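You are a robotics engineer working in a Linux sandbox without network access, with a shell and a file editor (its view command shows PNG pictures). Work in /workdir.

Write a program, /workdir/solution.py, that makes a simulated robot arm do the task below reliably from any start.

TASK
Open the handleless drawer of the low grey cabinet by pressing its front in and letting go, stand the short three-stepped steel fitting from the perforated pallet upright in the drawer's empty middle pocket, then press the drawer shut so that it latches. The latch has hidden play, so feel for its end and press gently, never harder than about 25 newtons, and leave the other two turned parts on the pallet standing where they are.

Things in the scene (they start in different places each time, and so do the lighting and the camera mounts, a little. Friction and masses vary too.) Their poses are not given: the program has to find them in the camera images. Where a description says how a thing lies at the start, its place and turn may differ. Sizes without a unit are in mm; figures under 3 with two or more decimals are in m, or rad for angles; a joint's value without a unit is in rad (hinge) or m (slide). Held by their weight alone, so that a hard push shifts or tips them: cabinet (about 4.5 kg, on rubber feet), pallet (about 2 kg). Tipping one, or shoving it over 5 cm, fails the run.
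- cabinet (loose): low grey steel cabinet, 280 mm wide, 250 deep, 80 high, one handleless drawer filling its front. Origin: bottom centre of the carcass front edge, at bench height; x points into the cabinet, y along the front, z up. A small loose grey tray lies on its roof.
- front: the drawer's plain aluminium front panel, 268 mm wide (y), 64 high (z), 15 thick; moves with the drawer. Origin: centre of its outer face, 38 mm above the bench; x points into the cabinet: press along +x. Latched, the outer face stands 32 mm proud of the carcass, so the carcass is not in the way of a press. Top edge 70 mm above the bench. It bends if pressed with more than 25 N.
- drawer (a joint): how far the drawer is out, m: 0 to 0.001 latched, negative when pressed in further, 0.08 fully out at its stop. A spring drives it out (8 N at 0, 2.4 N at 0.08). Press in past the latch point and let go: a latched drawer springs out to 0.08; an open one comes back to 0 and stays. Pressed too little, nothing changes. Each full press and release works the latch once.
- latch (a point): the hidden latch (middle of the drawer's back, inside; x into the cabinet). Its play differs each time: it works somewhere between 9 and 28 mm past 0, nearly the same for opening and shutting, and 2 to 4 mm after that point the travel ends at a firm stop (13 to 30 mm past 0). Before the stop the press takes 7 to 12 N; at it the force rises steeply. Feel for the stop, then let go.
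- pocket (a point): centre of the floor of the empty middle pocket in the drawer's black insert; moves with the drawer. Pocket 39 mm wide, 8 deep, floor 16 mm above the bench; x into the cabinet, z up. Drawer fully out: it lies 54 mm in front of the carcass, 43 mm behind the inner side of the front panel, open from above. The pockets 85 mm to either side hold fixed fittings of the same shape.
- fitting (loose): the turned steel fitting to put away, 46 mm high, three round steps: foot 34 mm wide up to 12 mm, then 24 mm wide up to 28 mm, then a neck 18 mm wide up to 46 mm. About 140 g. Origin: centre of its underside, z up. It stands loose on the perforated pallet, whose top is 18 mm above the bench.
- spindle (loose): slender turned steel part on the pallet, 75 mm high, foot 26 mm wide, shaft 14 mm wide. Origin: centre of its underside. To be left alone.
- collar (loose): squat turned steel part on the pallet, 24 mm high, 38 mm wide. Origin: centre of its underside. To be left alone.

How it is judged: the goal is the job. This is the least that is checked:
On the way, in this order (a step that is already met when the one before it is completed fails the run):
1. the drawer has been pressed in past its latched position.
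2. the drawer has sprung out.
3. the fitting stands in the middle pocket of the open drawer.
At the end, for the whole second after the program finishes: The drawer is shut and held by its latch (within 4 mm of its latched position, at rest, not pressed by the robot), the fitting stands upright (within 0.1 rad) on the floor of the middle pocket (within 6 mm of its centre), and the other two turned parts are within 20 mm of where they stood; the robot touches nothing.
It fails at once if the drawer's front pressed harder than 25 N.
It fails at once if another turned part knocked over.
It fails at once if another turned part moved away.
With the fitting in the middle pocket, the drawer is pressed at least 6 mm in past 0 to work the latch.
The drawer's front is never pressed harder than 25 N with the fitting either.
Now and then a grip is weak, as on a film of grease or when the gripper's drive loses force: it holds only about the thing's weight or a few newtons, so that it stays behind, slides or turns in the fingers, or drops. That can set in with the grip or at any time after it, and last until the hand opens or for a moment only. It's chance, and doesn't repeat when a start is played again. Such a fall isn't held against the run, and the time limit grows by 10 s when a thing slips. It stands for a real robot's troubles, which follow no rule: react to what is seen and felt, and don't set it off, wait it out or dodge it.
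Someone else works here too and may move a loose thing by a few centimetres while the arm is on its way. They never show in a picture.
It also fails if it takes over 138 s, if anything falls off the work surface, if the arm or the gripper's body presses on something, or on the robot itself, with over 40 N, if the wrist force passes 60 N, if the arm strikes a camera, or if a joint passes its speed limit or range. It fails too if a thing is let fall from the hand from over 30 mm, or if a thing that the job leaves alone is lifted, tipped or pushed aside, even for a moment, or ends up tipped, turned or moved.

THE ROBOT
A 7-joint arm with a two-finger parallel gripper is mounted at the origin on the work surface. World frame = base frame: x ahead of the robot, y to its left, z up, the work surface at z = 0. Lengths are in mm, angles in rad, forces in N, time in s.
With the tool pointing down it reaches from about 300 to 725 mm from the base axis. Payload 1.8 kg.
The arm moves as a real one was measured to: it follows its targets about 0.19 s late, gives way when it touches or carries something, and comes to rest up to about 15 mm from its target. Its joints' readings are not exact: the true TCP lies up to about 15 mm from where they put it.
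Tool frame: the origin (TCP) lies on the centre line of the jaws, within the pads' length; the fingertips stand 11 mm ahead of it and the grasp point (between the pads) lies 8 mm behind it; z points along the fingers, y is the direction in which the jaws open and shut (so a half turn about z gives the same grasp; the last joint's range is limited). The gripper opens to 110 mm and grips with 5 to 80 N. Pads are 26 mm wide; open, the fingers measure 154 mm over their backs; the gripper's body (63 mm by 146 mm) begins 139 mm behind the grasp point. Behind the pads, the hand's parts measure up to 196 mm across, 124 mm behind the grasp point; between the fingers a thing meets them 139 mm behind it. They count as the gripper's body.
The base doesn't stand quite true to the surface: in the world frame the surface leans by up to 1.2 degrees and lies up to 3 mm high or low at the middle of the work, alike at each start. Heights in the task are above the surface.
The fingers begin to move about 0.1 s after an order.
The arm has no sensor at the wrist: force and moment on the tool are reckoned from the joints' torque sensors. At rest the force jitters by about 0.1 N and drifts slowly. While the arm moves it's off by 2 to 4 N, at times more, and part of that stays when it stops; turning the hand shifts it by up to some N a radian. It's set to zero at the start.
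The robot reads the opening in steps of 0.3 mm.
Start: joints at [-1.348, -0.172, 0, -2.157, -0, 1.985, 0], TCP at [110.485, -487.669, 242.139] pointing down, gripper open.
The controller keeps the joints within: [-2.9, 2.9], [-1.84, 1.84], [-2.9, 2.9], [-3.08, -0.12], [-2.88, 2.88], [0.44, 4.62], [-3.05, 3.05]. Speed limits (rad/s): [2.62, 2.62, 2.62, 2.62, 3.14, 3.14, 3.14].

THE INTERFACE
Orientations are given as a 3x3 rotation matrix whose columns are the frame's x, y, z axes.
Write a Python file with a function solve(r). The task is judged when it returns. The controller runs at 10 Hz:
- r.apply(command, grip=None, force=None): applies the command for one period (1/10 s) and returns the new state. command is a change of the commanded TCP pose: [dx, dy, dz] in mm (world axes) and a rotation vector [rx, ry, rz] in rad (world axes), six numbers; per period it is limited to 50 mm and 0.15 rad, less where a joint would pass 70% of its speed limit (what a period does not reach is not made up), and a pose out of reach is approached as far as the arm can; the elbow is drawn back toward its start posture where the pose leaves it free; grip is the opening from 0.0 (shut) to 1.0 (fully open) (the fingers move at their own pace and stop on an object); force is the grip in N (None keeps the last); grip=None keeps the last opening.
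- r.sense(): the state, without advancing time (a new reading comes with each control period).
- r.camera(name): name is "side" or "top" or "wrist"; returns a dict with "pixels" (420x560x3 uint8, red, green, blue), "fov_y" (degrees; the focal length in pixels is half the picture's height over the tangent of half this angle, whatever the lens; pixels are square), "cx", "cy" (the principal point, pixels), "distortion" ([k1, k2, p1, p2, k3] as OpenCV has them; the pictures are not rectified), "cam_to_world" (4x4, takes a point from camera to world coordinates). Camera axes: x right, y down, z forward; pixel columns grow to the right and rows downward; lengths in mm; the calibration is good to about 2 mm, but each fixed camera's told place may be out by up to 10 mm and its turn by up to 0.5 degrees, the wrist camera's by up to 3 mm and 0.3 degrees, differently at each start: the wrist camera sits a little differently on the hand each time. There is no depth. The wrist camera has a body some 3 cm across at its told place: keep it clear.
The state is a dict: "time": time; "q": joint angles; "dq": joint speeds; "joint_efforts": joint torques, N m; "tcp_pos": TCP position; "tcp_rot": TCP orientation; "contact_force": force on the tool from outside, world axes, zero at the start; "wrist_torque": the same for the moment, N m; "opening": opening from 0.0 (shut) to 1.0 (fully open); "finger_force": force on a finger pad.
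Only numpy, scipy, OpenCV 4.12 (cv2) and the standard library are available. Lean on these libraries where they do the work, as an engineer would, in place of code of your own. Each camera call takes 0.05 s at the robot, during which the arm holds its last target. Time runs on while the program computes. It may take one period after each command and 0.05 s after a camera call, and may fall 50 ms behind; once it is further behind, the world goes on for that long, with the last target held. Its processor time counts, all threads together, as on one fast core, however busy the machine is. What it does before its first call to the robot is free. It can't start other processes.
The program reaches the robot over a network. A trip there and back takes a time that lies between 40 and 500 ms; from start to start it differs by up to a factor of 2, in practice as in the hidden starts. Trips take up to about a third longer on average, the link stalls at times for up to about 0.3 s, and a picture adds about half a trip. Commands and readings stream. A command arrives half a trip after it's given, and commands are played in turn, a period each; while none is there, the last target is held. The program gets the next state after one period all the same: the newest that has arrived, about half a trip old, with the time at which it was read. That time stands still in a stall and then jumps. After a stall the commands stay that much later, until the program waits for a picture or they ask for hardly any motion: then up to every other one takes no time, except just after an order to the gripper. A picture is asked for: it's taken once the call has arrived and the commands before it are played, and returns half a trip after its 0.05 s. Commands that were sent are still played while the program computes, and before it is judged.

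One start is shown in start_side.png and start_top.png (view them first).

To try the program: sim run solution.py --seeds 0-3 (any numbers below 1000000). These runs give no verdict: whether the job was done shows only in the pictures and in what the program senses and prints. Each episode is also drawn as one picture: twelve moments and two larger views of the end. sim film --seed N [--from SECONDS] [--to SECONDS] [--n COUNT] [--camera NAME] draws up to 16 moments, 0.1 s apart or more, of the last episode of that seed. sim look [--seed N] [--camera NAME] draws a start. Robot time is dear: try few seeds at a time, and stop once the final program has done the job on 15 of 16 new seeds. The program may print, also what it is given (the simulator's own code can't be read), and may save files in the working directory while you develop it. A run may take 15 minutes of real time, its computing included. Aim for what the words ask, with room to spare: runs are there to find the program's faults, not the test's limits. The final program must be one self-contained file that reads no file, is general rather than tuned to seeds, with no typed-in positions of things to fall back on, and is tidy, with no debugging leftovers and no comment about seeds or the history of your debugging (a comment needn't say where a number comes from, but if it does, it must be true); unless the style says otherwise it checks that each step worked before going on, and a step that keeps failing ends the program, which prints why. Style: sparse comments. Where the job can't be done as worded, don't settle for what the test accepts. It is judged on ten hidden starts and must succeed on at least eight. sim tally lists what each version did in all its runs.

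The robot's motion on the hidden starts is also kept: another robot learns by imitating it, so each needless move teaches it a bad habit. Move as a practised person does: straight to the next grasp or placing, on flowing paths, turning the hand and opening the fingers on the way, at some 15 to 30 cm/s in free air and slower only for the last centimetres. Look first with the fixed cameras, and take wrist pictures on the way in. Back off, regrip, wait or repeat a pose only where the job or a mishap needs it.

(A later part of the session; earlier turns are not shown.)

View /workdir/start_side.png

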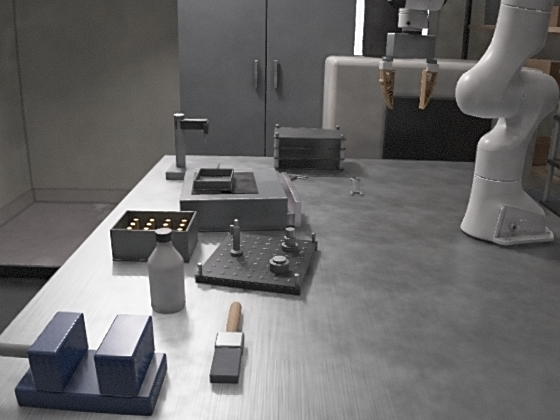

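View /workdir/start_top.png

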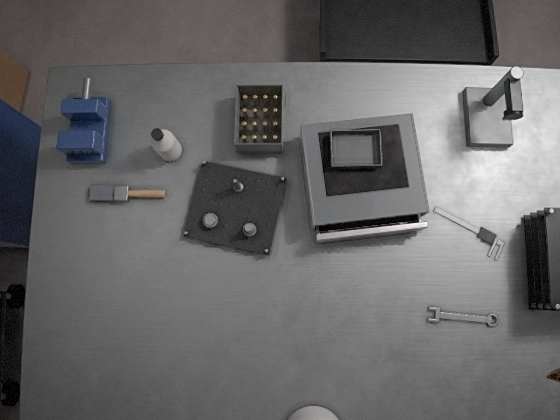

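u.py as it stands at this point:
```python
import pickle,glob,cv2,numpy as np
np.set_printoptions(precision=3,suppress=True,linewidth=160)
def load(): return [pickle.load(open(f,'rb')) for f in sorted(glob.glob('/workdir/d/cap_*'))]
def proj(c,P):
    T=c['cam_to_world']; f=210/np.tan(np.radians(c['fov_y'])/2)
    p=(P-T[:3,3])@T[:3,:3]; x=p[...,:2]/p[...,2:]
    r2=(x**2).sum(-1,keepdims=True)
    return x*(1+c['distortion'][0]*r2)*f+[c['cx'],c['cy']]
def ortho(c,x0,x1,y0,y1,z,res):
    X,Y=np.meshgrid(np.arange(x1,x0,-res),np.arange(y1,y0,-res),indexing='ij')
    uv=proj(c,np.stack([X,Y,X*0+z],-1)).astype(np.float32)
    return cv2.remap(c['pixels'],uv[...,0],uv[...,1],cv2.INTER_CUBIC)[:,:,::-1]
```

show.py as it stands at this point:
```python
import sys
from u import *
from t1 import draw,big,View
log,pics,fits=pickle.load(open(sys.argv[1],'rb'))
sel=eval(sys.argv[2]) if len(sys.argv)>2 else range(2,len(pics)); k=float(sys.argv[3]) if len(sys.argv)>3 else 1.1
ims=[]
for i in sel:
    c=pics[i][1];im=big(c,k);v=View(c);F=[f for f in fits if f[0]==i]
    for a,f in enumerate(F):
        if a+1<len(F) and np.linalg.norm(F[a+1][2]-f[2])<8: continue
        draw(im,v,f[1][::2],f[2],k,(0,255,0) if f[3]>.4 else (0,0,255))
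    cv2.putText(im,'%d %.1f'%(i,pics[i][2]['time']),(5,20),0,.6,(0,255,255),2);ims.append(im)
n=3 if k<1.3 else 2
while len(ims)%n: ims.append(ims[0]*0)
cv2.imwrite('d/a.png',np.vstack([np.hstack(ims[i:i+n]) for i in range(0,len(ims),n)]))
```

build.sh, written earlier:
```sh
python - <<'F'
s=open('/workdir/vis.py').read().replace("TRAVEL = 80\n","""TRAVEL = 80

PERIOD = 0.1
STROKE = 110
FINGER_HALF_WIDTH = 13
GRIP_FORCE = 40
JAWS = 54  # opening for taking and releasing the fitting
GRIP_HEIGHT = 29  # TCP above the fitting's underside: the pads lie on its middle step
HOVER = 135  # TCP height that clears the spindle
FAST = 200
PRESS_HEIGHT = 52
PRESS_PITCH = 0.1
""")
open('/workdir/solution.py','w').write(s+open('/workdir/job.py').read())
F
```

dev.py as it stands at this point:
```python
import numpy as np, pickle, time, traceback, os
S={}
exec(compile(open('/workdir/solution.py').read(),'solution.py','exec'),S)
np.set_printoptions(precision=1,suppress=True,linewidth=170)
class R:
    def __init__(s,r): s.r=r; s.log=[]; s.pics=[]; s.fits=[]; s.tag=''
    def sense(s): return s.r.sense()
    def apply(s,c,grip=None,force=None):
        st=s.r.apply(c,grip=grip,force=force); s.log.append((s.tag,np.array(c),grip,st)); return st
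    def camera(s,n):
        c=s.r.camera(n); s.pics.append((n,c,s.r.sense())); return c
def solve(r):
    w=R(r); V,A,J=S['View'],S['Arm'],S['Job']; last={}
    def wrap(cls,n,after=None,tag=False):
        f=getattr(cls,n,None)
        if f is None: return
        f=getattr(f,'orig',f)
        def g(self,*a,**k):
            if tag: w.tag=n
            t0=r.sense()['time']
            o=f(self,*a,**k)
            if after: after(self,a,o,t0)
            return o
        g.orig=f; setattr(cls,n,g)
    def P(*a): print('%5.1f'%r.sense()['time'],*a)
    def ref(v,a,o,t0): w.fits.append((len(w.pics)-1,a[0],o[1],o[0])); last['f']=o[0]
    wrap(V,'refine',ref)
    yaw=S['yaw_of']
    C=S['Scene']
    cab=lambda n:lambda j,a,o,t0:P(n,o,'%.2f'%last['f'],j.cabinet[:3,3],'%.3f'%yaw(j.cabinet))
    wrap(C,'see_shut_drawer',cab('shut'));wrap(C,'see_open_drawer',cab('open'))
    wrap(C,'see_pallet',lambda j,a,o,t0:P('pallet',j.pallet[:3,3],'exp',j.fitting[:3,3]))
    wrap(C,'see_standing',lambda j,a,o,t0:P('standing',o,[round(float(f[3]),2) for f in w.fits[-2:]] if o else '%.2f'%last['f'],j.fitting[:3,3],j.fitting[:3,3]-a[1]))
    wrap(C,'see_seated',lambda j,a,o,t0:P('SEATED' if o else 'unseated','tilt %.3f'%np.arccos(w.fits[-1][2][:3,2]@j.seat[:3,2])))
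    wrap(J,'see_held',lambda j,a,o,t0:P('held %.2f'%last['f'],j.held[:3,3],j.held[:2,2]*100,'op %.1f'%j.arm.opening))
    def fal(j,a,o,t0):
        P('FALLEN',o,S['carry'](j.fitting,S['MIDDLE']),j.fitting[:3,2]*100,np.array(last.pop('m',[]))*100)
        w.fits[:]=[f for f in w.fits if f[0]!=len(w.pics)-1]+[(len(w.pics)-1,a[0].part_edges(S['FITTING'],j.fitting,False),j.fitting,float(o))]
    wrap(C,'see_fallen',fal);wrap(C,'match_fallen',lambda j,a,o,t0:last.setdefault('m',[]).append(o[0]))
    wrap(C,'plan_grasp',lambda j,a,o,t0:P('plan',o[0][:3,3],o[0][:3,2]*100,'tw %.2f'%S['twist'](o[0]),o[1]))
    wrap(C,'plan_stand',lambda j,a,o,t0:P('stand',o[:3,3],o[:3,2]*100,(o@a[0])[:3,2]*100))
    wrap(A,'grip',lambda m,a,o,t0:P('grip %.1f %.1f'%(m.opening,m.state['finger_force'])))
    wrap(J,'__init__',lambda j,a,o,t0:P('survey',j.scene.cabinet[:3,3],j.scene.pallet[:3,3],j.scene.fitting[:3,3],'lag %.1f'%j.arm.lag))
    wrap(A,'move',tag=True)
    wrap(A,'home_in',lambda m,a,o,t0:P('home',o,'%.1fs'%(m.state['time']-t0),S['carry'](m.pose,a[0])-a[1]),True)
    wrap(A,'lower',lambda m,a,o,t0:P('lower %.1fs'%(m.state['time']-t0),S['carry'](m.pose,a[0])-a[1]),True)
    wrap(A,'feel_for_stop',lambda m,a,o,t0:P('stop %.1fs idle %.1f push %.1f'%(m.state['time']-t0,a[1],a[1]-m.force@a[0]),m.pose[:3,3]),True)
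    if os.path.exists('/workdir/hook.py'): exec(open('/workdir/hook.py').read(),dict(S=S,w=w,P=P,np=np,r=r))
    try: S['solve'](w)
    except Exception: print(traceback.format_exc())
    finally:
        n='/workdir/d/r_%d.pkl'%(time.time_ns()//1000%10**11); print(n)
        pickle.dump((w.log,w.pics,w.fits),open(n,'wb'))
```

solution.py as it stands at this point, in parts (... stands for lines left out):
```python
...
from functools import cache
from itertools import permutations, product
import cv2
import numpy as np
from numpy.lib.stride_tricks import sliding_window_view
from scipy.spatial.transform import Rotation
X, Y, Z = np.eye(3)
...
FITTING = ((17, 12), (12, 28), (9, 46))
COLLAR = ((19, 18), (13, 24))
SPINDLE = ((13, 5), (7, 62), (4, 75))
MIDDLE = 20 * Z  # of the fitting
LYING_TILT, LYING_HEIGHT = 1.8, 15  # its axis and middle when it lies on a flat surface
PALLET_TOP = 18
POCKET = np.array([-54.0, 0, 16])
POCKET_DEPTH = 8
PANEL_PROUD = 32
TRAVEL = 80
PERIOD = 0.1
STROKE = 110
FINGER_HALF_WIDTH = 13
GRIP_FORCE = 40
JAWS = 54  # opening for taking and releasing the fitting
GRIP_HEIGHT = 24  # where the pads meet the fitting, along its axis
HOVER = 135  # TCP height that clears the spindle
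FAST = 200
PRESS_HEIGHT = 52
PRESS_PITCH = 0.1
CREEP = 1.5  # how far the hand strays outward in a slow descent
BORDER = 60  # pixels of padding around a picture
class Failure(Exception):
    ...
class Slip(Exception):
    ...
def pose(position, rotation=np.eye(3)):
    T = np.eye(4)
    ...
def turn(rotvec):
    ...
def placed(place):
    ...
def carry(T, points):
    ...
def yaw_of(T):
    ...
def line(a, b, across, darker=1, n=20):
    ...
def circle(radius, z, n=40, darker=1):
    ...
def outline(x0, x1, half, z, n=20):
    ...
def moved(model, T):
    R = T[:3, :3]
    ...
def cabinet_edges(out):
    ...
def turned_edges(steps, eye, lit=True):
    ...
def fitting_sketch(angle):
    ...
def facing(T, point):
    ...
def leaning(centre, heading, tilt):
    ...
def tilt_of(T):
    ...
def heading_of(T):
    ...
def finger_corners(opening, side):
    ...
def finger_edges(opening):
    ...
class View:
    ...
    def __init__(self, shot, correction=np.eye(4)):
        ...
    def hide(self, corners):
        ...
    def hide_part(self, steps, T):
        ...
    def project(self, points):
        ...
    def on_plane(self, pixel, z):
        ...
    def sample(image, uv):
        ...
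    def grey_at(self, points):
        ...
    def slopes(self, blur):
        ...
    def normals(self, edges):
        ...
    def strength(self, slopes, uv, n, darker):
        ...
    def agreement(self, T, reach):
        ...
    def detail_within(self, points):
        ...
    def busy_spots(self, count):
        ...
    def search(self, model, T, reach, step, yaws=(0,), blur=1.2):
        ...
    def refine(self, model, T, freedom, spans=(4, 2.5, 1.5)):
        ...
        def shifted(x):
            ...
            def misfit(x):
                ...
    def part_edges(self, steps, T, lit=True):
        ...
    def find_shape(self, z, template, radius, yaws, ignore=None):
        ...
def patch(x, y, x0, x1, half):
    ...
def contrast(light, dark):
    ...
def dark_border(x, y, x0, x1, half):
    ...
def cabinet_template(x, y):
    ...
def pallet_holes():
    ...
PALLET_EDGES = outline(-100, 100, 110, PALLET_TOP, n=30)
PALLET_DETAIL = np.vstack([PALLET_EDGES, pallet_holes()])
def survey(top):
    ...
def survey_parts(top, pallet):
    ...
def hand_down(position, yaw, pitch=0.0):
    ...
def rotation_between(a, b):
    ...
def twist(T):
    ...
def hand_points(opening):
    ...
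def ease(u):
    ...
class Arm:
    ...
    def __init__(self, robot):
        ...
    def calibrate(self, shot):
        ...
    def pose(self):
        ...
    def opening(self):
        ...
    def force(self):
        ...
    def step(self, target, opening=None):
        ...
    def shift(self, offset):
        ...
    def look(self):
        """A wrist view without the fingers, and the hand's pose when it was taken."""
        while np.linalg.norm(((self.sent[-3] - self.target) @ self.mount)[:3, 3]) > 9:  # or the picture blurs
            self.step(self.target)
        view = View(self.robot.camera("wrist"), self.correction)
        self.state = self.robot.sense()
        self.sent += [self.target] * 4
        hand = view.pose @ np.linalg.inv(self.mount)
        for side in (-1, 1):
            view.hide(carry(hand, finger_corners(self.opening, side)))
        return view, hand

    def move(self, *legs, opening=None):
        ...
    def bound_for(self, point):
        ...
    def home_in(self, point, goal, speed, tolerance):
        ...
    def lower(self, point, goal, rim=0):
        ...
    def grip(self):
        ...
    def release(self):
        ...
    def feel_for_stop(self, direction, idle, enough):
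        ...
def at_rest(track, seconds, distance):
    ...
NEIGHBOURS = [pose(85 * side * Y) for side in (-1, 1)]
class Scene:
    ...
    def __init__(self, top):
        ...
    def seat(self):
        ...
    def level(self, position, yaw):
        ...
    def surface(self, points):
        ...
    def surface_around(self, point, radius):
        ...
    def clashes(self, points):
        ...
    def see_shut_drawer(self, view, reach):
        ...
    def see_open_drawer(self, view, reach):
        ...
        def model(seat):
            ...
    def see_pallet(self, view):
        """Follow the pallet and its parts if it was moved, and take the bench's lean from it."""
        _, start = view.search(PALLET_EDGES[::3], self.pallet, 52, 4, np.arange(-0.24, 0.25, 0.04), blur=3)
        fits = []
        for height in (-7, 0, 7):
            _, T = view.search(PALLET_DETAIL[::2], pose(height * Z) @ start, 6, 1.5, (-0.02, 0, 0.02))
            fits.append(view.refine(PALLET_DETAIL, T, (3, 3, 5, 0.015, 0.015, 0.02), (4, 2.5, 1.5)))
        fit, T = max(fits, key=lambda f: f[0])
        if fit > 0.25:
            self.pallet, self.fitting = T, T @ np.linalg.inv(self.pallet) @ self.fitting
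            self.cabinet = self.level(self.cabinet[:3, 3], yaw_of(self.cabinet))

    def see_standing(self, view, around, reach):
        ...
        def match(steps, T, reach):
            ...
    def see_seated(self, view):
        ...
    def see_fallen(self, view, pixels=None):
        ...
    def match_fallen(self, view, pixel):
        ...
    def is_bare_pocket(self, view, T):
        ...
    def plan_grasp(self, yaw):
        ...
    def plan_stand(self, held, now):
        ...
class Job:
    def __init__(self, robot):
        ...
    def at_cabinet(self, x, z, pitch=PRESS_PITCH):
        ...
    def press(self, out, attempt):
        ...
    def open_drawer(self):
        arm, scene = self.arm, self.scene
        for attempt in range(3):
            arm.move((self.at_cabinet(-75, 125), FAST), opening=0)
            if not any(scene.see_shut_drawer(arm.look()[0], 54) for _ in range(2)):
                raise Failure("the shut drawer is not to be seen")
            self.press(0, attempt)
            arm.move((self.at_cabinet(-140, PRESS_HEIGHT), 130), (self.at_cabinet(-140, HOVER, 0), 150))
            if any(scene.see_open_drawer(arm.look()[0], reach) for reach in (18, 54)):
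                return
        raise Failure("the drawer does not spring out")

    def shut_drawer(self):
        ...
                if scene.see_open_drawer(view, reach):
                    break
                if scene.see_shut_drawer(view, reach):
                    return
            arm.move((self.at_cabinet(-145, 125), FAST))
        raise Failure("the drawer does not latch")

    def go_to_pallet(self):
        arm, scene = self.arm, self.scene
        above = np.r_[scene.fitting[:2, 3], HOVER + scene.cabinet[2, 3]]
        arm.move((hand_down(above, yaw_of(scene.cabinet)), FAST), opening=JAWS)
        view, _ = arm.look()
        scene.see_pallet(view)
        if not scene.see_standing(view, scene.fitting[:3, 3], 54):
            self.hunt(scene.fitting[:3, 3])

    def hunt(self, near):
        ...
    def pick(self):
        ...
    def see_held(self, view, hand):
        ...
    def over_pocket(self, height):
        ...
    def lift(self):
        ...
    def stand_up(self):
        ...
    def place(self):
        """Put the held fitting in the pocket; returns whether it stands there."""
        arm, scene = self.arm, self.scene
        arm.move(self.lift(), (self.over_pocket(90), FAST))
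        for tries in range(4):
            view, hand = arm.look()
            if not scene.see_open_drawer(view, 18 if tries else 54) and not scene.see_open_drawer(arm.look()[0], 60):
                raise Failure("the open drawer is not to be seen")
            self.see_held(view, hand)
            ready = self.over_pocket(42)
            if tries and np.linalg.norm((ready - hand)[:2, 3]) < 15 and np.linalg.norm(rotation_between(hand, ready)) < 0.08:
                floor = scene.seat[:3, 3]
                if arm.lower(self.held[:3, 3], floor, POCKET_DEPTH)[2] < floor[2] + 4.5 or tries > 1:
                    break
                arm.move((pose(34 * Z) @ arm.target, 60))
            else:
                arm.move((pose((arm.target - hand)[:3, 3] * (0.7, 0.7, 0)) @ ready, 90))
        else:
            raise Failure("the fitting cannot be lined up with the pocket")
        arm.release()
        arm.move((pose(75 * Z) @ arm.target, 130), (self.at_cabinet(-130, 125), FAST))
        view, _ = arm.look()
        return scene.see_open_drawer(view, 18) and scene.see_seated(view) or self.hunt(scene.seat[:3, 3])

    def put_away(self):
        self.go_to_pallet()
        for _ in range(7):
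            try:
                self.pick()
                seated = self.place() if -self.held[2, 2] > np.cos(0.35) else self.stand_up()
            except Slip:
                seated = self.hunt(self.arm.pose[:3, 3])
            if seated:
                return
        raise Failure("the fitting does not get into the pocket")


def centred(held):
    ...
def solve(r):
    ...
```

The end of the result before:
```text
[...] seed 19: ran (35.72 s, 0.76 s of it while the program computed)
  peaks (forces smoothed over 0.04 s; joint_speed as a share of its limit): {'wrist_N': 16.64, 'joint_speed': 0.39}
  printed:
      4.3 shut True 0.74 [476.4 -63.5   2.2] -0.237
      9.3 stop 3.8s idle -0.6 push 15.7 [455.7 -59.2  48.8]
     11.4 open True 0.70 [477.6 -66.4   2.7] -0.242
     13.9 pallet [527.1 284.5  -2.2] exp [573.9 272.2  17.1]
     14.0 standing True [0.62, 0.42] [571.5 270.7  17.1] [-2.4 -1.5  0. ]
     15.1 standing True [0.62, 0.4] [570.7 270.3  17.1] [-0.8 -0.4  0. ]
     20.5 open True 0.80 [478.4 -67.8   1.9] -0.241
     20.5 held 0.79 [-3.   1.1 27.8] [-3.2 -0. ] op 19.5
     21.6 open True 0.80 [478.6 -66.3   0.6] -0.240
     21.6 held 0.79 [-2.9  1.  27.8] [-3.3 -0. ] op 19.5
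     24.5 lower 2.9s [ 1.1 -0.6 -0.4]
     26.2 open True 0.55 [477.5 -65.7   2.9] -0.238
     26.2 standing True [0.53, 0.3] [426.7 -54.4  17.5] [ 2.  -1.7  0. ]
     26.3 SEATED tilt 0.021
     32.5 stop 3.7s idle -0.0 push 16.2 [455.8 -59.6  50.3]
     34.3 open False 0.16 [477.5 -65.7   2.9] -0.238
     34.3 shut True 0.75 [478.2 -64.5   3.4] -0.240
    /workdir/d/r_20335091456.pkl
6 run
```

```bash
cd /workdir; python - <<'E'
from u import *
for f in '20298455783 20307834253 20087273477 19922899254'.split():
  log,pics,fits=pickle.load(open('d/r_%s.pkl'%f,'rb'));last=None;print(f)
  for t,c,g,s in log:
    k=(round(s['opening']*110,1),round(s['finger_force']/2)*2)
    if k!=last and s['time']>16 and 3<k[0]<53: print('  ',t,'%.1f'%s['time'],s['tcp_pos'].round(1),k)
    last=k
E
python show.py d/r_20298455783.pkl "[5,6,7,8]" 1.6; cp d/a.png d/b.png;  python show.py d/r_20307834253.pkl "[6,7,8,9]" 1.6
```

View /workdir/d/a.png

```text
20298455783
   home_in 17.9 [567.1 107.2  48.7] (50.9, 0)
   home_in 18.0 [567.2 107.2  48.4] (19.0, 40)
   move 18.3 [567.5 107.   48.4] (16.6, 28)
   move 18.4 [567.5 107.   48.4] (16.9, 26)
   move 18.7 [568.5 106.4  48.9] (16.6, 26)
   lower 24.8 [ 493.6 -198.4   47.2] (16.9, 26)
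   lower 25.2 [ 494.8 -198.7   45.8] (17.1, 26)
   lower 25.3 [ 495.2 -198.7   44.3] (17.7, 26)
   move 25.4 [ 495.4 -198.7   42.9] (17.9, 26)
   move 25.5 [ 495.8 -198.9   43.7] (21.0, 4)
   move 25.6 [ 497.  -199.4   46.2] (47.3, 0)
   move 27.4 [ 414.9 -195.8  125. ] (50.9, 0)
   move 27.6 [ 414.9 -195.5  123.7] (18.7, 0)
20307834253
   home_in 18.8 [402.8 376.5  46.7] (42.4, 0)
   home_in 18.9 [403.  376.4  46.5] (18.7, 40)
   move 19.1 [403.1 376.4  46.4] (19.5, 6)
   move 19.2 [403.2 376.4  46.3] (21.0, 4)
   move 19.7 [406.1 376.4  52.4] (19.7, 2)
   move 19.8 [408.1 376.1  66.3] (14.8, 2)
   move 19.9 [410.6 375.8  87.6] (3.1, 0)
   move 20.4 [423.3 334.8 141.1] (12.0, 0)
   move 20.5 [420.6 331.2 140.8] (44.9, 0)
   home_in 24.8 [401.6 376.6  46.7] (42.4, 0)
   home_in 24.9 [401.5 376.5  46.6] (15.1, 40)
   move 33.4 [ 507.3 -170.    50. ] (26.8, 0)
   move 33.5 [ 508.5 -170.2   52.3] (50.1, 0)
   move 35.2 [ 427.7 -160.4  125.2] (42.4, 0)
   move 35.3 [ 427.4 -160.3  123.4] (10.9, 0)
20087273477
   home_in 16.8 [415.5 322.2  44.2] (37.2, 0)
   home_in 16.9 [415.7 322.4  44.1] (19.2, 40)
   lower 21.3 [ 506.5 -105.    80.8] (14.8, 40)
   lower 24.1 [509.9 -99.4  48.2] (15.1, 40)
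   lower 24.2 [510.1 -99.5  48.6] (14.8, 40)
   move 24.3 [510.7 -99.5  49.5] (32.0, 0)
   move 24.4 [511.8 -99.6  51.5] (51.2, 0)
   move 25.9 [430.9 -80.  120.6] (37.2, 0)
   move 26.0 [430.4 -80.1 117.9] (6.5, 0)
19922899254
   home_in 17.0 [519.9 168.7  45.9] (39.8, 0)
   home_in 17.1 [520.2 168.7  45.8] (19.2, 40)
   lower 21.5 [ 552.6 -180.    87.3] (30.1, 0)
   lower 21.6 [ 553.7 -179.6   85.3] (35.3, 0)
   lower 21.7 [ 554.8 -179.1   82.3] (35.9, 0)
   lower 21.8 [ 555.5 -178.7   78.7] (21.8, 0)
   move 22.3 [ 556.9 -178.5   67.5] (14.5, 0)
   move 22.4 [ 559.  -179.    69.2] (46.5, 0)
   move 26.4 [ 517.3 -167.9  167.3] (42.6, 0)
   move 26.5 [ 517.5 -166.8  167. ] (36.9, 0)
   move 26.6 [ 519.4 -164.6  165. ] (36.1, 0)
   home_in 30.0 [ 578.4 -164.4   40. ] (21.8, 2)
   home_in 30.1 [ 578.3 -164.9   40. ] (19.2, 40)
   move 36.0 [ 413.2 -103.5   31.1] (33.3, 0)
   move 36.1 [ 414.1 -104.    33. ] (51.4, 0)
   home_in 46.9 [ 419.1 -110.8   29.6] (39.8, 0)
   home_in 47.0 [ 419.1 -110.9   29.4] (19.0, 40)
   move 47.2 [ 419.1 -110.9   29.5] (19.7, 8)
   move 47.3 [ 419.1 -110.9   29.5] (20.0, 8)
   move 47.7 [ 420.3 -111.5   34.1] (19.0, 8)
   move 47.8 [ 420.9 -112.3   46.1] (14.3, 8)
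   move 47.9 [ 422.7 -113.9   65.8] (4.2, 0)
   move 48.3 [ 469.  -133.9  147.8] (14.5, 0)
   move 48.4 [ 473.5 -137.1  149. ] (46.5, 0)
   home_in 52.3 [ 420.2 -113.    28.9] (39.8, 0)
   home_in 52.4 [ 420.2 -113.    28.7] (15.8, 40)
   home_in 52.5 [ 420.2 -113.    28.7] (15.6, 40)
```

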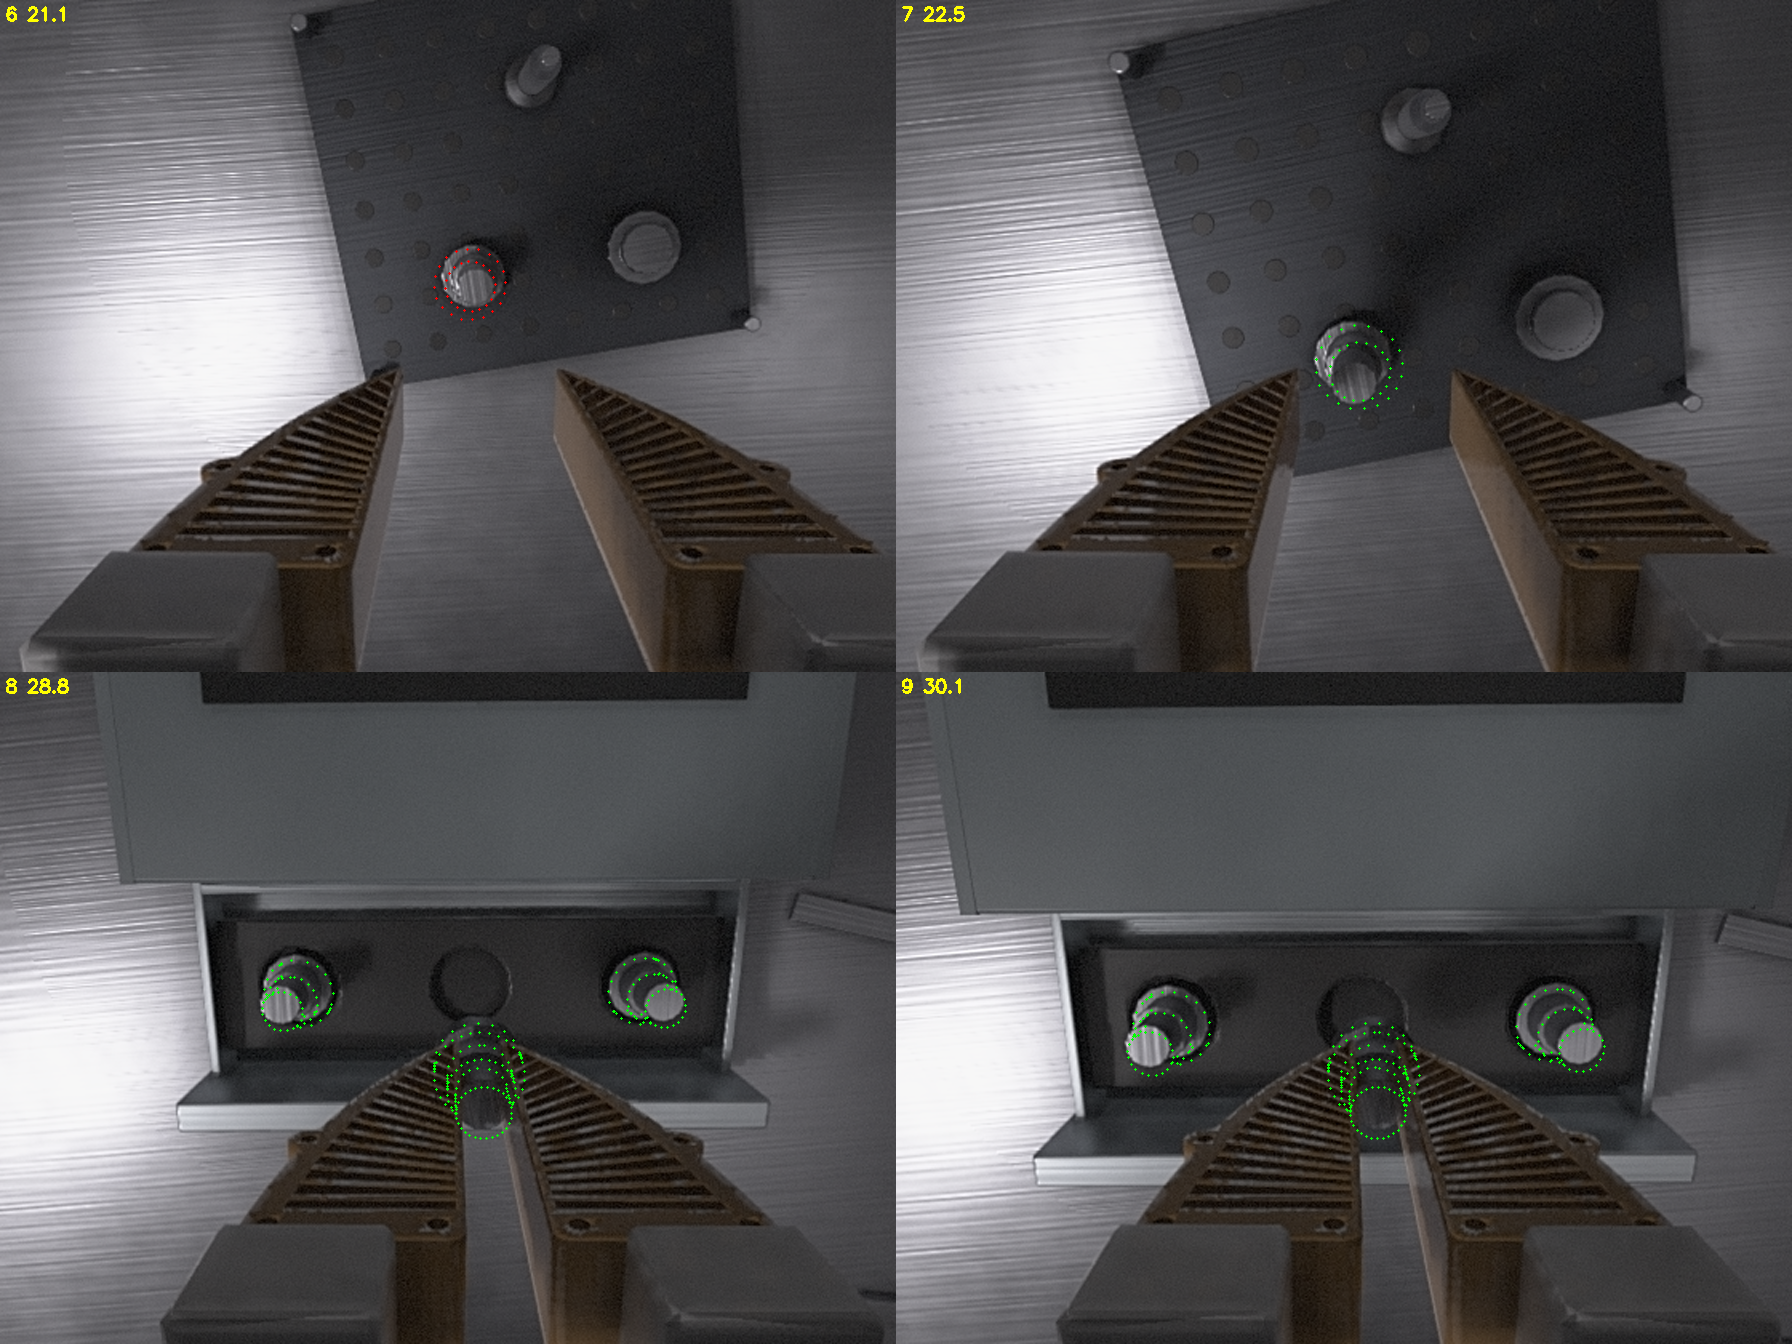

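```bash
cd /workdir; python - <<'E'
s=open('job.py').read()
s=s.replace("((self.sent[-3] - self.target) @ self.mount)[:3, 3]) > 9:","((self.sent[-4] - self.target) @ self.mount)[:3, 3]) > 16:")
s=s.replace("(pose(75 * Z) @ arm.target, 130), (self.at_cabinet(-130, 125), FAST))","(pose(70 * Z) @ arm.target, 120), (self.at_cabinet(-135, 115), 110))")
s=s.replace("scene.see_shut_drawer(arm.look()[0], 54) for _ in range(2)","scene.see_shut_drawer(arm.look()[0], reach) for reach in (60, 90)")
s=s.replace("self.pallet, 52, 4,","self.pallet, 68, 4,").replace("< 2.85","< 2.88")
s=s.replace('''            if not scene.see_open_drawer(view, 18 if tries else 54) and not scene.see_open_drawer(arm.look()[0], 60):''','''            if not any(scene.see_open_drawer(view, reach) for reach in (12, 72)):''')
s=s.replace("return scene.see_open_drawer(view, 18) and scene.see_seated(view) or self.hunt(scene.seat[:3, 3])","located = any(scene.see_open_drawer(view, reach) for reach in (12, 54))\n        return located and scene.see_seated(view) or self.hunt(scene.seat[:3, 3])")
open('job.py','w').write(s)
E
sh build.sh; cp hook_drop.py hook.py; cat >> hook.py <<'E'
J=S['Job']
def nudge(name,what,d):
    f=getattr(J,name);f=getattr(f,'o2',f)
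    def g(self,*a):
        sc=self.scene
        if not d: return f(self,*a)
        T=getattr(sc,what);x=d.pop();N=S['pose'](np.array(x[:3],float))@T@S['placed']((0,0,0,x[3]))
        if what=='pallet': sc.fitting=S['pose'](np.array([0,25.,0]))@N@np.linalg.inv(T)@sc.fitting
        setattr(sc,what,N);return f(self,*a)
    g.o2=f;setattr(J,name,g)
nudge('open_drawer','cabinet',[(28,-22,0,.08)]);nudge('go_to_pallet','pallet',[(-25,-25,0,-.1)]);nudge('place','cabinet',[(-25,28,0,-.06)])
E
sim run dev.py --seeds 20-25 | grep -v -E "survey|picture|plan|unseated|standing False"
```

```text
seed 20: ran (86.83 s, 26.37 s of it while the program computed)
  peaks (forces smoothed over 0.04 s; joint_speed as a share of its limit): {'wrist_N': 22.2, 'joint_speed': 0.52}
  printed:
      4.0 shut True 0.70 [ 473.4 -180.4    1.6] -0.031
      8.9 stop 3.7s idle -3.6 push 16.0 [ 449.7 -176.6   50.7]
     11.1 open True 0.71 [ 473.7 -181.2    1. ] -0.028
     13.7 pallet [464.4 171.9   0.7] exp [403.5 226.3  17.7]
     13.7 standing True [0.65, 0.38] [405.9 199.5  17.7] [  2.3 -26.7   0. ]
     15.1 standing True [0.75, 0.38] [406.  200.4  17.7] [0.2 0.9 0. ]
     16.7 home None 1.6s [0.8 1.2 3.4]
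     17.4 grip 18.7 40.0
     17.4 FORCED drop at [16]
     20.1 open False 0.20 [ 448.7 -153.2    1. ] -0.088
     20.6 open True 0.79 [ 475.  -181.1    2.3] -0.029
     20.6 held 0.79 [ 0.1  0.  45.6] [-3.2  0. ] op 0.5
     21.8 open True 0.74 [ 474.3 -182.3    2. ] -0.030
     25.4 FALLEN True [ 393.  -103.8   33.4] [-12.2 -88.8 -44.4] [12.4  8.7 25.5  9.  35.8  8.3  8.6 14.9]
     29.6 FALLEN False [ 393.  -103.8   33.4] [-12.2 -88.8 -44.4] [13.8]
     33.1 open True 0.76 [ 473.8 -182.7    2. ] -0.028
     36.6 FALLEN True [ 376.8 -335.6   16.9] [25.5 17.4 95.1] [13.9 13.8 16.2  9.6 16.6  8.6  6.6  6.7]
     39.2 FALLEN False [ 376.8 -335.6   16.9] [25.5 17.4 95.1] [5.8]
     41.1 open True 0.67 [ 473.  -183.2   -2.3] -0.032
     44.0 FALLEN False [ 376.8 -335.6   16.9] [25.5 17.4 95.1] [ 8.9 11.4  9.1 13.7  7.  11.   0.   0. ]
     45.3 open False 0.35 [ 473.  -183.2   -2.3] -0.032
     47.8 FALLEN True [ 240.3 -452.    16.3] [  0.   0. 100.] [15.8 10.3 12.6  7.   7.2  5.  10.8 11.6]
     49.6 FALLEN True [ 246.5 -455.1   16.3] [  0.   0. 100.] [18.6]
     51.5 home None 1.9s [ 0.7 -0.3  3.4]
     52.3 grip 0.5 0.0
     54.2 open False 0.18 [ 473.  -183.2   -2.3] -0.032
     56.3 FALLEN False [ 246.5 -455.1   16.3] [  0.   0. 100.] [ 8.4 11.5  9.2  0.   6.   6.2 12.5  5.1]
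     57.6 open False 0.00 [ 473.  -183.2   -2.3] -0.032
     58.6 FALLEN False [ 246.5 -455.1   16.3] [  0.   0. 100.] [ 3.4 13.9  9.3  3.2  3.3  1.5  2.   4. ]
     60.4 open True 0.86 [ 469.6 -180.6   -3.3] 0.005
     63.0 FALLEN True [ 262.6 -604.4   11.1] [ 97.1  -7.6 -22.7] [20.1 12.5  5.1  7.2  4.4 12.1  4.9  5.7]
     65.0 FALLEN False [ 262.6 -604.4   11.1] [ 97.1  -7.6 -22.7] [4.6]
     66.8 open False 0.00 [ 469.6 -180.6   -3.3] 0.005
     67.6 FALLEN True [ 304.8 -773.2   12.3] [ -4.8 -97.3 -22.7] [ 7.7 19.9 16.1 15.4 11.8  8.2  4.7  7.9]
     71.2 FALLEN False [ 304.8 -773.2   12.3] [ -4.8 -97.3 -22.7] [3.1]
     74.5 open False 0.00 [ 469.6 -180.6   -3.3] 0.005
     75.2 FALLEN False [ 304.8 -773.2   12.3] [ -4.8 -97.3 -22.7] [4.  3.  7.9 3.7 8.  2.1 2.5 3.4]
     76.5 open False 0.00 [ 469.6 -180.6   -3.3] 0.005
     77.3 FALLEN False [ 304.8 -773.2   12.3] [ -4.8 -97.3 -22.7] [8.3 3.9 2.3 3.3 4.8 2.3 2.  2.1]
     79.1 open False 0.00 [ 469.6 -180.6   -3.3] 0.005
     80.4 FALLEN False [ 304.8 -773.2   12.3] [ -4.8 -97.3 -22.7] [11.  13.2 13.6 10.4  4.3  5.5  6.6  2.4]
     81.9 open False 0.00 [ 469.6 -180.6   -3.3] 0.005
     82.8 FALLEN False [ 304.8 -773.2   12.3] [ -4.8 -97.3 -22.7] [ 3.  11.4  9.4  4.5  2.8  2.1  2.6  1.4]
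     84.4 open False 0.00 [ 469.6 -180.6   -3.3] 0.005
     85.4 FALLEN False [ 304.8 -773.2   12.3] [ -4.8 -97.3 -22.7] [5.4 3.5 1.8 6.3 2.5 5.1 2.8 5.5]
    Stopped: the fitting is lost
    /workdir/d/r_20522839005.pkl
seed 21: ran (43.64 s, 0.82 s of it while the program computed)
  peaks (forces smoothed over 0.04 s; joint_speed as a share of its limit): {'wrist_N': 17.93, 'joint_speed': 0.3}
  printed:
      4.6 shut True 0.75 [531.1 -89.8   3.4] -0.226
      9.7 stop 3.9s idle 0.2 push 15.6 [510.1 -84.3  51.3]
     12.0 open True 0.76 [532.1 -91.    1.8] -0.223
     14.3 pallet [495.4 217.3  -1. ] exp [542.9 242.7  17.7]
     14.3 standing True [0.69, 0.48] [543.2 213.9  17.7] [  0.4 -28.7   0. ]
     15.7 standing True [0.78, 0.39] [543.  214.8  17.7] [-0.3  0.8  0. ]
     17.4 home None 1.8s [ 0.5 -1.1  3.2]
     18.1 grip 19.2 40.0
     18.1 FORCED drop at [4]
     20.8 open False 0.37 [507.1 -63.    1.8] -0.283
     20.8 standing True [0.66, 0.44] [559.9 203.6  17.8] [ 16.9 -11.1   0. ]
     22.1 standing True [0.74, 0.37] [558.9 205.3  17.8] [-1.   1.6  0. ]
     24.2 home None 2.1s [ 0.2 -0.4  3.1]
     24.9 grip 19.2 40.0
     27.3 open False 0.19 [507.1 -63.    1.8] -0.283
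     27.7 open True 0.78 [533.1 -91.3   3.2] -0.226
     27.7 held 0.64 [-0.7  0.6 27.7] [-2.6 -0. ] op 19.2
     29.0 open True 0.76 [533.1 -90.2   2.3] -0.225
     29.0 held 0.59 [-0.8  0.7 27.7] [-3.2 -0. ] op 19.2
     31.9 lower 2.9s [ 1.6 -0.6 -1. ]
     34.0 open True 0.74 [533.4 -89.8   3.1] -0.221
     34.0 standing True [0.58, 0.37] [482.8 -79.   18. ] [ 2.4 -1.2  0. ]
     34.0 SEATED tilt 0.023
     40.2 stop 3.8s idle 0.4 push 16.3 [510.2 -84.6  50.9]
     42.2 open False 0.11 [533.4 -89.8   3.1] -0.221
     42.2 shut True 0.73 [532.3 -89.    1.1] -0.221
    /workdir/d/r_20439571196.pkl
seed 22: ran (62.59 s, 4.89 s of it while the program computed)
  peaks (forces smoothed over 0.04 s; joint_speed as a share of its limit): {'wrist_N': 16.68, 'joint_speed': 0.29}
  printed:
      4.0 shut True 0.66 [ 508.5 -156.5    0.5] 0.031
      8.6 stop 3.3s idle 1.5 push 15.6 [ 482.6 -154.1   50.7]
     10.7 open True 0.72 [ 509.  -156.9   -0.5] 0.032
     14.1 pallet [506.1 365.7  -0.5] exp [444.5 418.2  16.6]
     14.1 standing True [0.62, 0.48] [444.3 391.9  16.6] [ -0.2 -26.3   0. ]
     15.3 standing True [0.57, 0.4] [444.1 393.   16.6] [-0.2  1.1  0. ]
     17.2 home None 1.9s [ 2.2 -2.5  3.4]
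     17.9 grip 19.2 40.0
     17.9 FORCED drop at [22]
     21.8 open False 0.27 [ 484.  -128.9   -0.5] -0.028
     25.7 FALLEN True [ 460.5 -227.7   62.9] [-5.1 -2.4 99.8] [31.5 36.6  7.8  7.7 33.1 32.2  8.2  7.6]
     27.3 standing True [0.48, 0.33] [ 464.  -239.7   42.9] [  2.5 -12.4  -0. ]
     28.1 standing True [0.48, 0.33] [ 464.3 -240.1   42.9] [ 0.3 -0.4 -0. ]
     30.1 home None 2.0s [1.2 0.4 3.2]
     30.9 grip 10.4 40.0
     32.7 open False 0.25 [ 484.  -128.9   -0.5] -0.028
     32.7 standing True [0.52, 0.36] [ 460.1 -241.    42.9] [-4.2 -0.8  0. ]
     33.8 standing True [0.47, 0.34] [ 464.  -239.8   42.9] [3.9 1.2 0. ]
     35.8 home None 2.0s [0.7 0.2 3.2]
     36.4 grip 10.4 40.0
     38.3 open False 0.22 [ 484.  -128.9   -0.5] -0.028
     38.3 standing True [0.59, 0.38] [ 459.3 -240.9   42.9] [-4.8 -1.1  0. ]
     39.5 standing True [0.52, 0.35] [ 463.1 -239.2   42.9] [ 3.9  1.7 -0. ]
     41.5 home None 2.0s [ 0.6 -0.2  3.2]
     42.1 grip 10.4 40.0
     44.0 open False 0.19 [ 484.  -128.9   -0.5] -0.028
     44.0 standing True [0.59, 0.37] [ 458.9 -240.4   42.9] [-4.2 -1.2  0. ]
     45.1 standing True [0.51, 0.33] [ 462.9 -238.4   42.9] [4.  1.9 0. ]
     47.1 home None 2.0s [ 0.4 -0.4  3.2]
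     47.8 grip 10.4 40.0
     49.7 open False 0.22 [ 484.  -128.9   -0.5] -0.028
     49.7 standing True [0.6, 0.39] [ 458.8 -239.3   42.9] [-4.1 -0.8  0. ]
     50.9 standing True [0.46, 0.37] [ 462.7 -237.7   42.9] [ 3.9  1.6 -0. ]
     52.9 home None 2.0s [ 0.4 -0.3  3.1]
     53.6 grip 10.4 40.0
     55.4 open False 0.22 [ 484.  -128.9   -0.5] -0.028
     55.4 standing True [0.52, 0.45] [ 459.2 -237.8   42.9] [-3.5 -0.1 -0. ]
     56.6 standing True [0.53, 0.36] [ 462.6 -236.5   42.9] [3.4 1.3 0. ]
     58.6 home None 2.0s [ 0.6 -0.4  3.2]
     59.3 grip 10.4 40.0
     61.1 open False 0.19 [ 484.  -128.9   -0.5] -0.028
     61.1 standing True [0.59, 0.41] [ 458.8 -237.2   42.9] [-3.8 -0.7  0. ]
    Stopped: the fitting does not get into the pocket
    /workdir/d/r_20458991063.pkl
seed 23: ran (32.06 s, 4.74 s of it while the program computed)
  peaks (forces smoothed over 0.04 s; joint_speed as a share of its limit): {'wrist_N': 24.4, 'joint_speed': 0.28}
  printed:
      4.5 shut True 0.74 [599.1 -81.5   5.4] -0.215
      9.5 stop 3.8s idle -5.2 push 15.6 [580.1 -76.5  56.6]
     11.7 open True 0.73 [600.1 -82.1   4.4] -0.216
     14.0 pallet [544.2 346.    2.4] exp [508.7 321.9  20.3]
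     14.0 standing True [0.68, 0.55] [508.6 294.5  20.3] [ -0.1 -27.4   0. ]
     15.2 standing True [0.71, 0.38] [508.7 295.1  20.3] [ 0.1  0.7 -0. ]
     17.1 home None 1.9s [ 0.7 -1.7  3.4]
     17.7 grip 18.7 40.0
     17.7 FORCED drop at [10]
     20.6 open False 0.30 [575.1 -54.1   4.4] -0.276
     24.6 FALLEN True [565.5  12.5  38.6] [ -0.8   0.9 100. ] [44.6  6.9  7.9 15.3 35.5  7.2  6.4  8.9]
     26.1 standing True [0.72, 0.33] [565.7  14.3  18.6] [0.1 2.  0. ]
     28.1 home None 2.0s [0.5 0.8 3.1]
     28.7 grip 19.0 40.0
     30.2 open False 0.18 [575.1 -54.1   4.4] -0.276
     30.6 open False 0.20 [575.1 -54.1   4.4] -0.276
    Stopped: the open drawer is not to be seen
    /workdir/d/r_20427126353.pkl
seed 24: ran (78.37 s, 9.19 s of it while the program computed)
  peaks (forces smoothed over 0.04 s; joint_speed as a share of its limit): {'wrist_N': 19.18, 'joint_speed': 0.51}
  printed:
      4.8 shut True 0.73 [487.9 -93.3   1.6] -0.035
      9.8 stop 3.8s idle -0.9 push 15.9 [467.4 -91.2  49.5]
     12.1 open True 0.78 [488.7 -94.2   0.1] -0.035
     15.3 pallet [497.8 364.7  -3.2] exp [544.5 392.1  15.6]
     15.4 standing True [0.68, 0.45] [545.  364.6  15.6] [  0.5 -27.4   0. ]
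     16.9 standing True [0.78, 0.39] [543.9 365.1  15.6] [-1.2  0.5  0. ]
     19.3 home None 2.4s [ 1.3 -2.1  1.9]
     20.0 grip 19.5 40.0
     20.0 FORCED drop at [22]
     23.3 open False 0.26 [463.7 -66.2   0.1] -0.095
     23.9 open True 0.74 [490.2 -94.1   1.2] -0.034
     23.9 held 0.74 [ 0.2  0.  43.4] [-2.  0.] op 0.5
     25.1 open True 0.70 [490.  -95.5   1. ] -0.036
     29.0 FALLEN True [417.9 -66.5  34.9] [-12.1 -97.5 -18.5] [11.4 49.7 17.  48.8  6.4 10.2 11.3  7.5]
     32.6 FALLEN True [416.2 -64.1  34.8] [-13.9 -96.4 -22.7] [30.8]
     35.4 home None 2.8s [ 7.5 -1.5  7. ]
     36.1 grip 12.7 40.0
     36.1 stand [445.7 113.8  37.7] [ 22.  -86.4 -45.4] [  6.4 -25.2  96.6]
     41.5 lower 2.3s [ 3.   1.5 -1.5]
     46.0 open True 0.81 [490.7 -93.5  -0.3] -0.046
     49.4 FALLEN True [446.4  90.8  13.1] [-43.6 -87.1 -22.7] [ 5.5  7.3  7.9  6.8 24.2  6.3  0.   6.1]
     53.8 FALLEN True [447.3 106.   18.1] [  0.   0. 100.] [89.7]
     57.9 FALLEN True [445.7 104.   18.1] [  0.   0. 100.] [60.9]
     59.6 home None 1.7s [-0.7 -1.1  3. ]
     60.3 grip 15.8 40.0
     62.5 open True 0.83 [490.1 -94.5   0.6] -0.037
     62.5 held 0.67 [ 0.9 -0.5 29.1] [-3.  0.] op 15.8
     63.8 open True 0.80 [490.2 -93.5   1.1] -0.035
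     63.8 held 0.69 [ 0.9 -0.3 29.1] [-3.2  0. ] op 15.8
     66.7 lower 2.9s [ 0.  -0.3 -0.8]
     68.8 open True 0.75 [490.2 -93.    1.2] -0.033
     68.8 standing True [0.61, 0.49] [438.  -92.6  16.1] [ 2.1 -1.4 -0. ]
     68.8 SEATED tilt 0.021
     74.8 stop 3.6s idle -0.0 push 15.9 [467.6 -96.9  54.5]
     76.9 open False 0.15 [490.2 -93.    1.2] -0.033
     76.9 shut True 0.84 [489.3 -92.9   0.6] -0.033
    /workdir/d/r_20543764155.pkl
seed 25: ran (50.02 s, 3.17 s of it while the program computed)
  peaks (forces smoothed over 0.04 s; joint_speed as a share of its limit): {'wrist_N': 18.79, 'joint_speed': 0.28}
  printed:
      4.6 shut True 0.70 [ 572.3 -185.9    3.5] -0.126
      9.6 stop 3.8s idle -1.5 push 15.6 [ 547.8 -179.5   53.1]
     12.0 open True 0.74 [ 573.  -186.3    1.8] -0.128
     15.3 pallet [546.2 331.5  -1.4] exp [593.4 346.9  17.6]
     15.3 standing True [0.64, 0.42] [594.1 319.5  17.6] [  0.7 -27.4  -0. ]
     16.7 standing True [0.78, 0.36] [593.2 320.   17.6] [-0.8  0.6  0. ]
     19.2 home None 2.5s [ 1.1 -2.1  1.4]
     19.9 grip 19.5 40.0
     19.9 FORCED drop at [4]
     22.7 open False 0.00 [ 548.  -158.3    1.8] -0.188
     25.0 FALLEN True [614.5 328.7  38.3] [  0.   0. 100.] [ 5.8  8.3 36.9  4.3  6.4  1.8  5.7  5.2]
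     26.4 standing True [0.75, 0.35] [613.3 329.9  18.3] [-1.2  1.2  0. ]
     28.5 home None 2.1s [-1.3 -0.7  3.4]
     29.2 grip 19.2 40.0
     32.8 open False 0.19 [ 548.  -158.3    1.8] -0.188
     33.2 open True 0.82 [ 574.6 -186.7    3.9] -0.129
     33.2 held 0.64 [-0.   1.2 27.8] [-3.7  0. ] op 19.2
     34.6 open True 0.82 [ 574.6 -185.9    3.3] -0.128
     34.6 held 0.65 [-0.1  1.  27.8] [-3.6  0. ] op 19.2
     35.6 open True 0.81 [ 574.6 -185.8    3.1] -0.128
     35.6 held 0.66 [-0.1  1.2 27.8] [-3.6  0. ] op 19.2
     38.5 lower 2.9s [ 0.   1.3 -0.2]
     40.7 open True 0.76 [ 574.6 -185.2    3.6] -0.126
     40.7 standing True [0.6, 0.39] [ 522.2 -177.4   18.1] [ 1.6  0.9 -0. ]
     40.7 SEATED tilt 0.021
     46.4 stop 3.3s idle -1.1 push 15.7 [ 547.1 -183.5   53.3]
     48.5 open False 0.16 [ 574.6 -185.2    3.6] -0.126
     48.5 shut True 0.68 [ 574.6 -185.9    1.8] -0.123
    /workdir/d/r_20501085739.pkl
6 run
```

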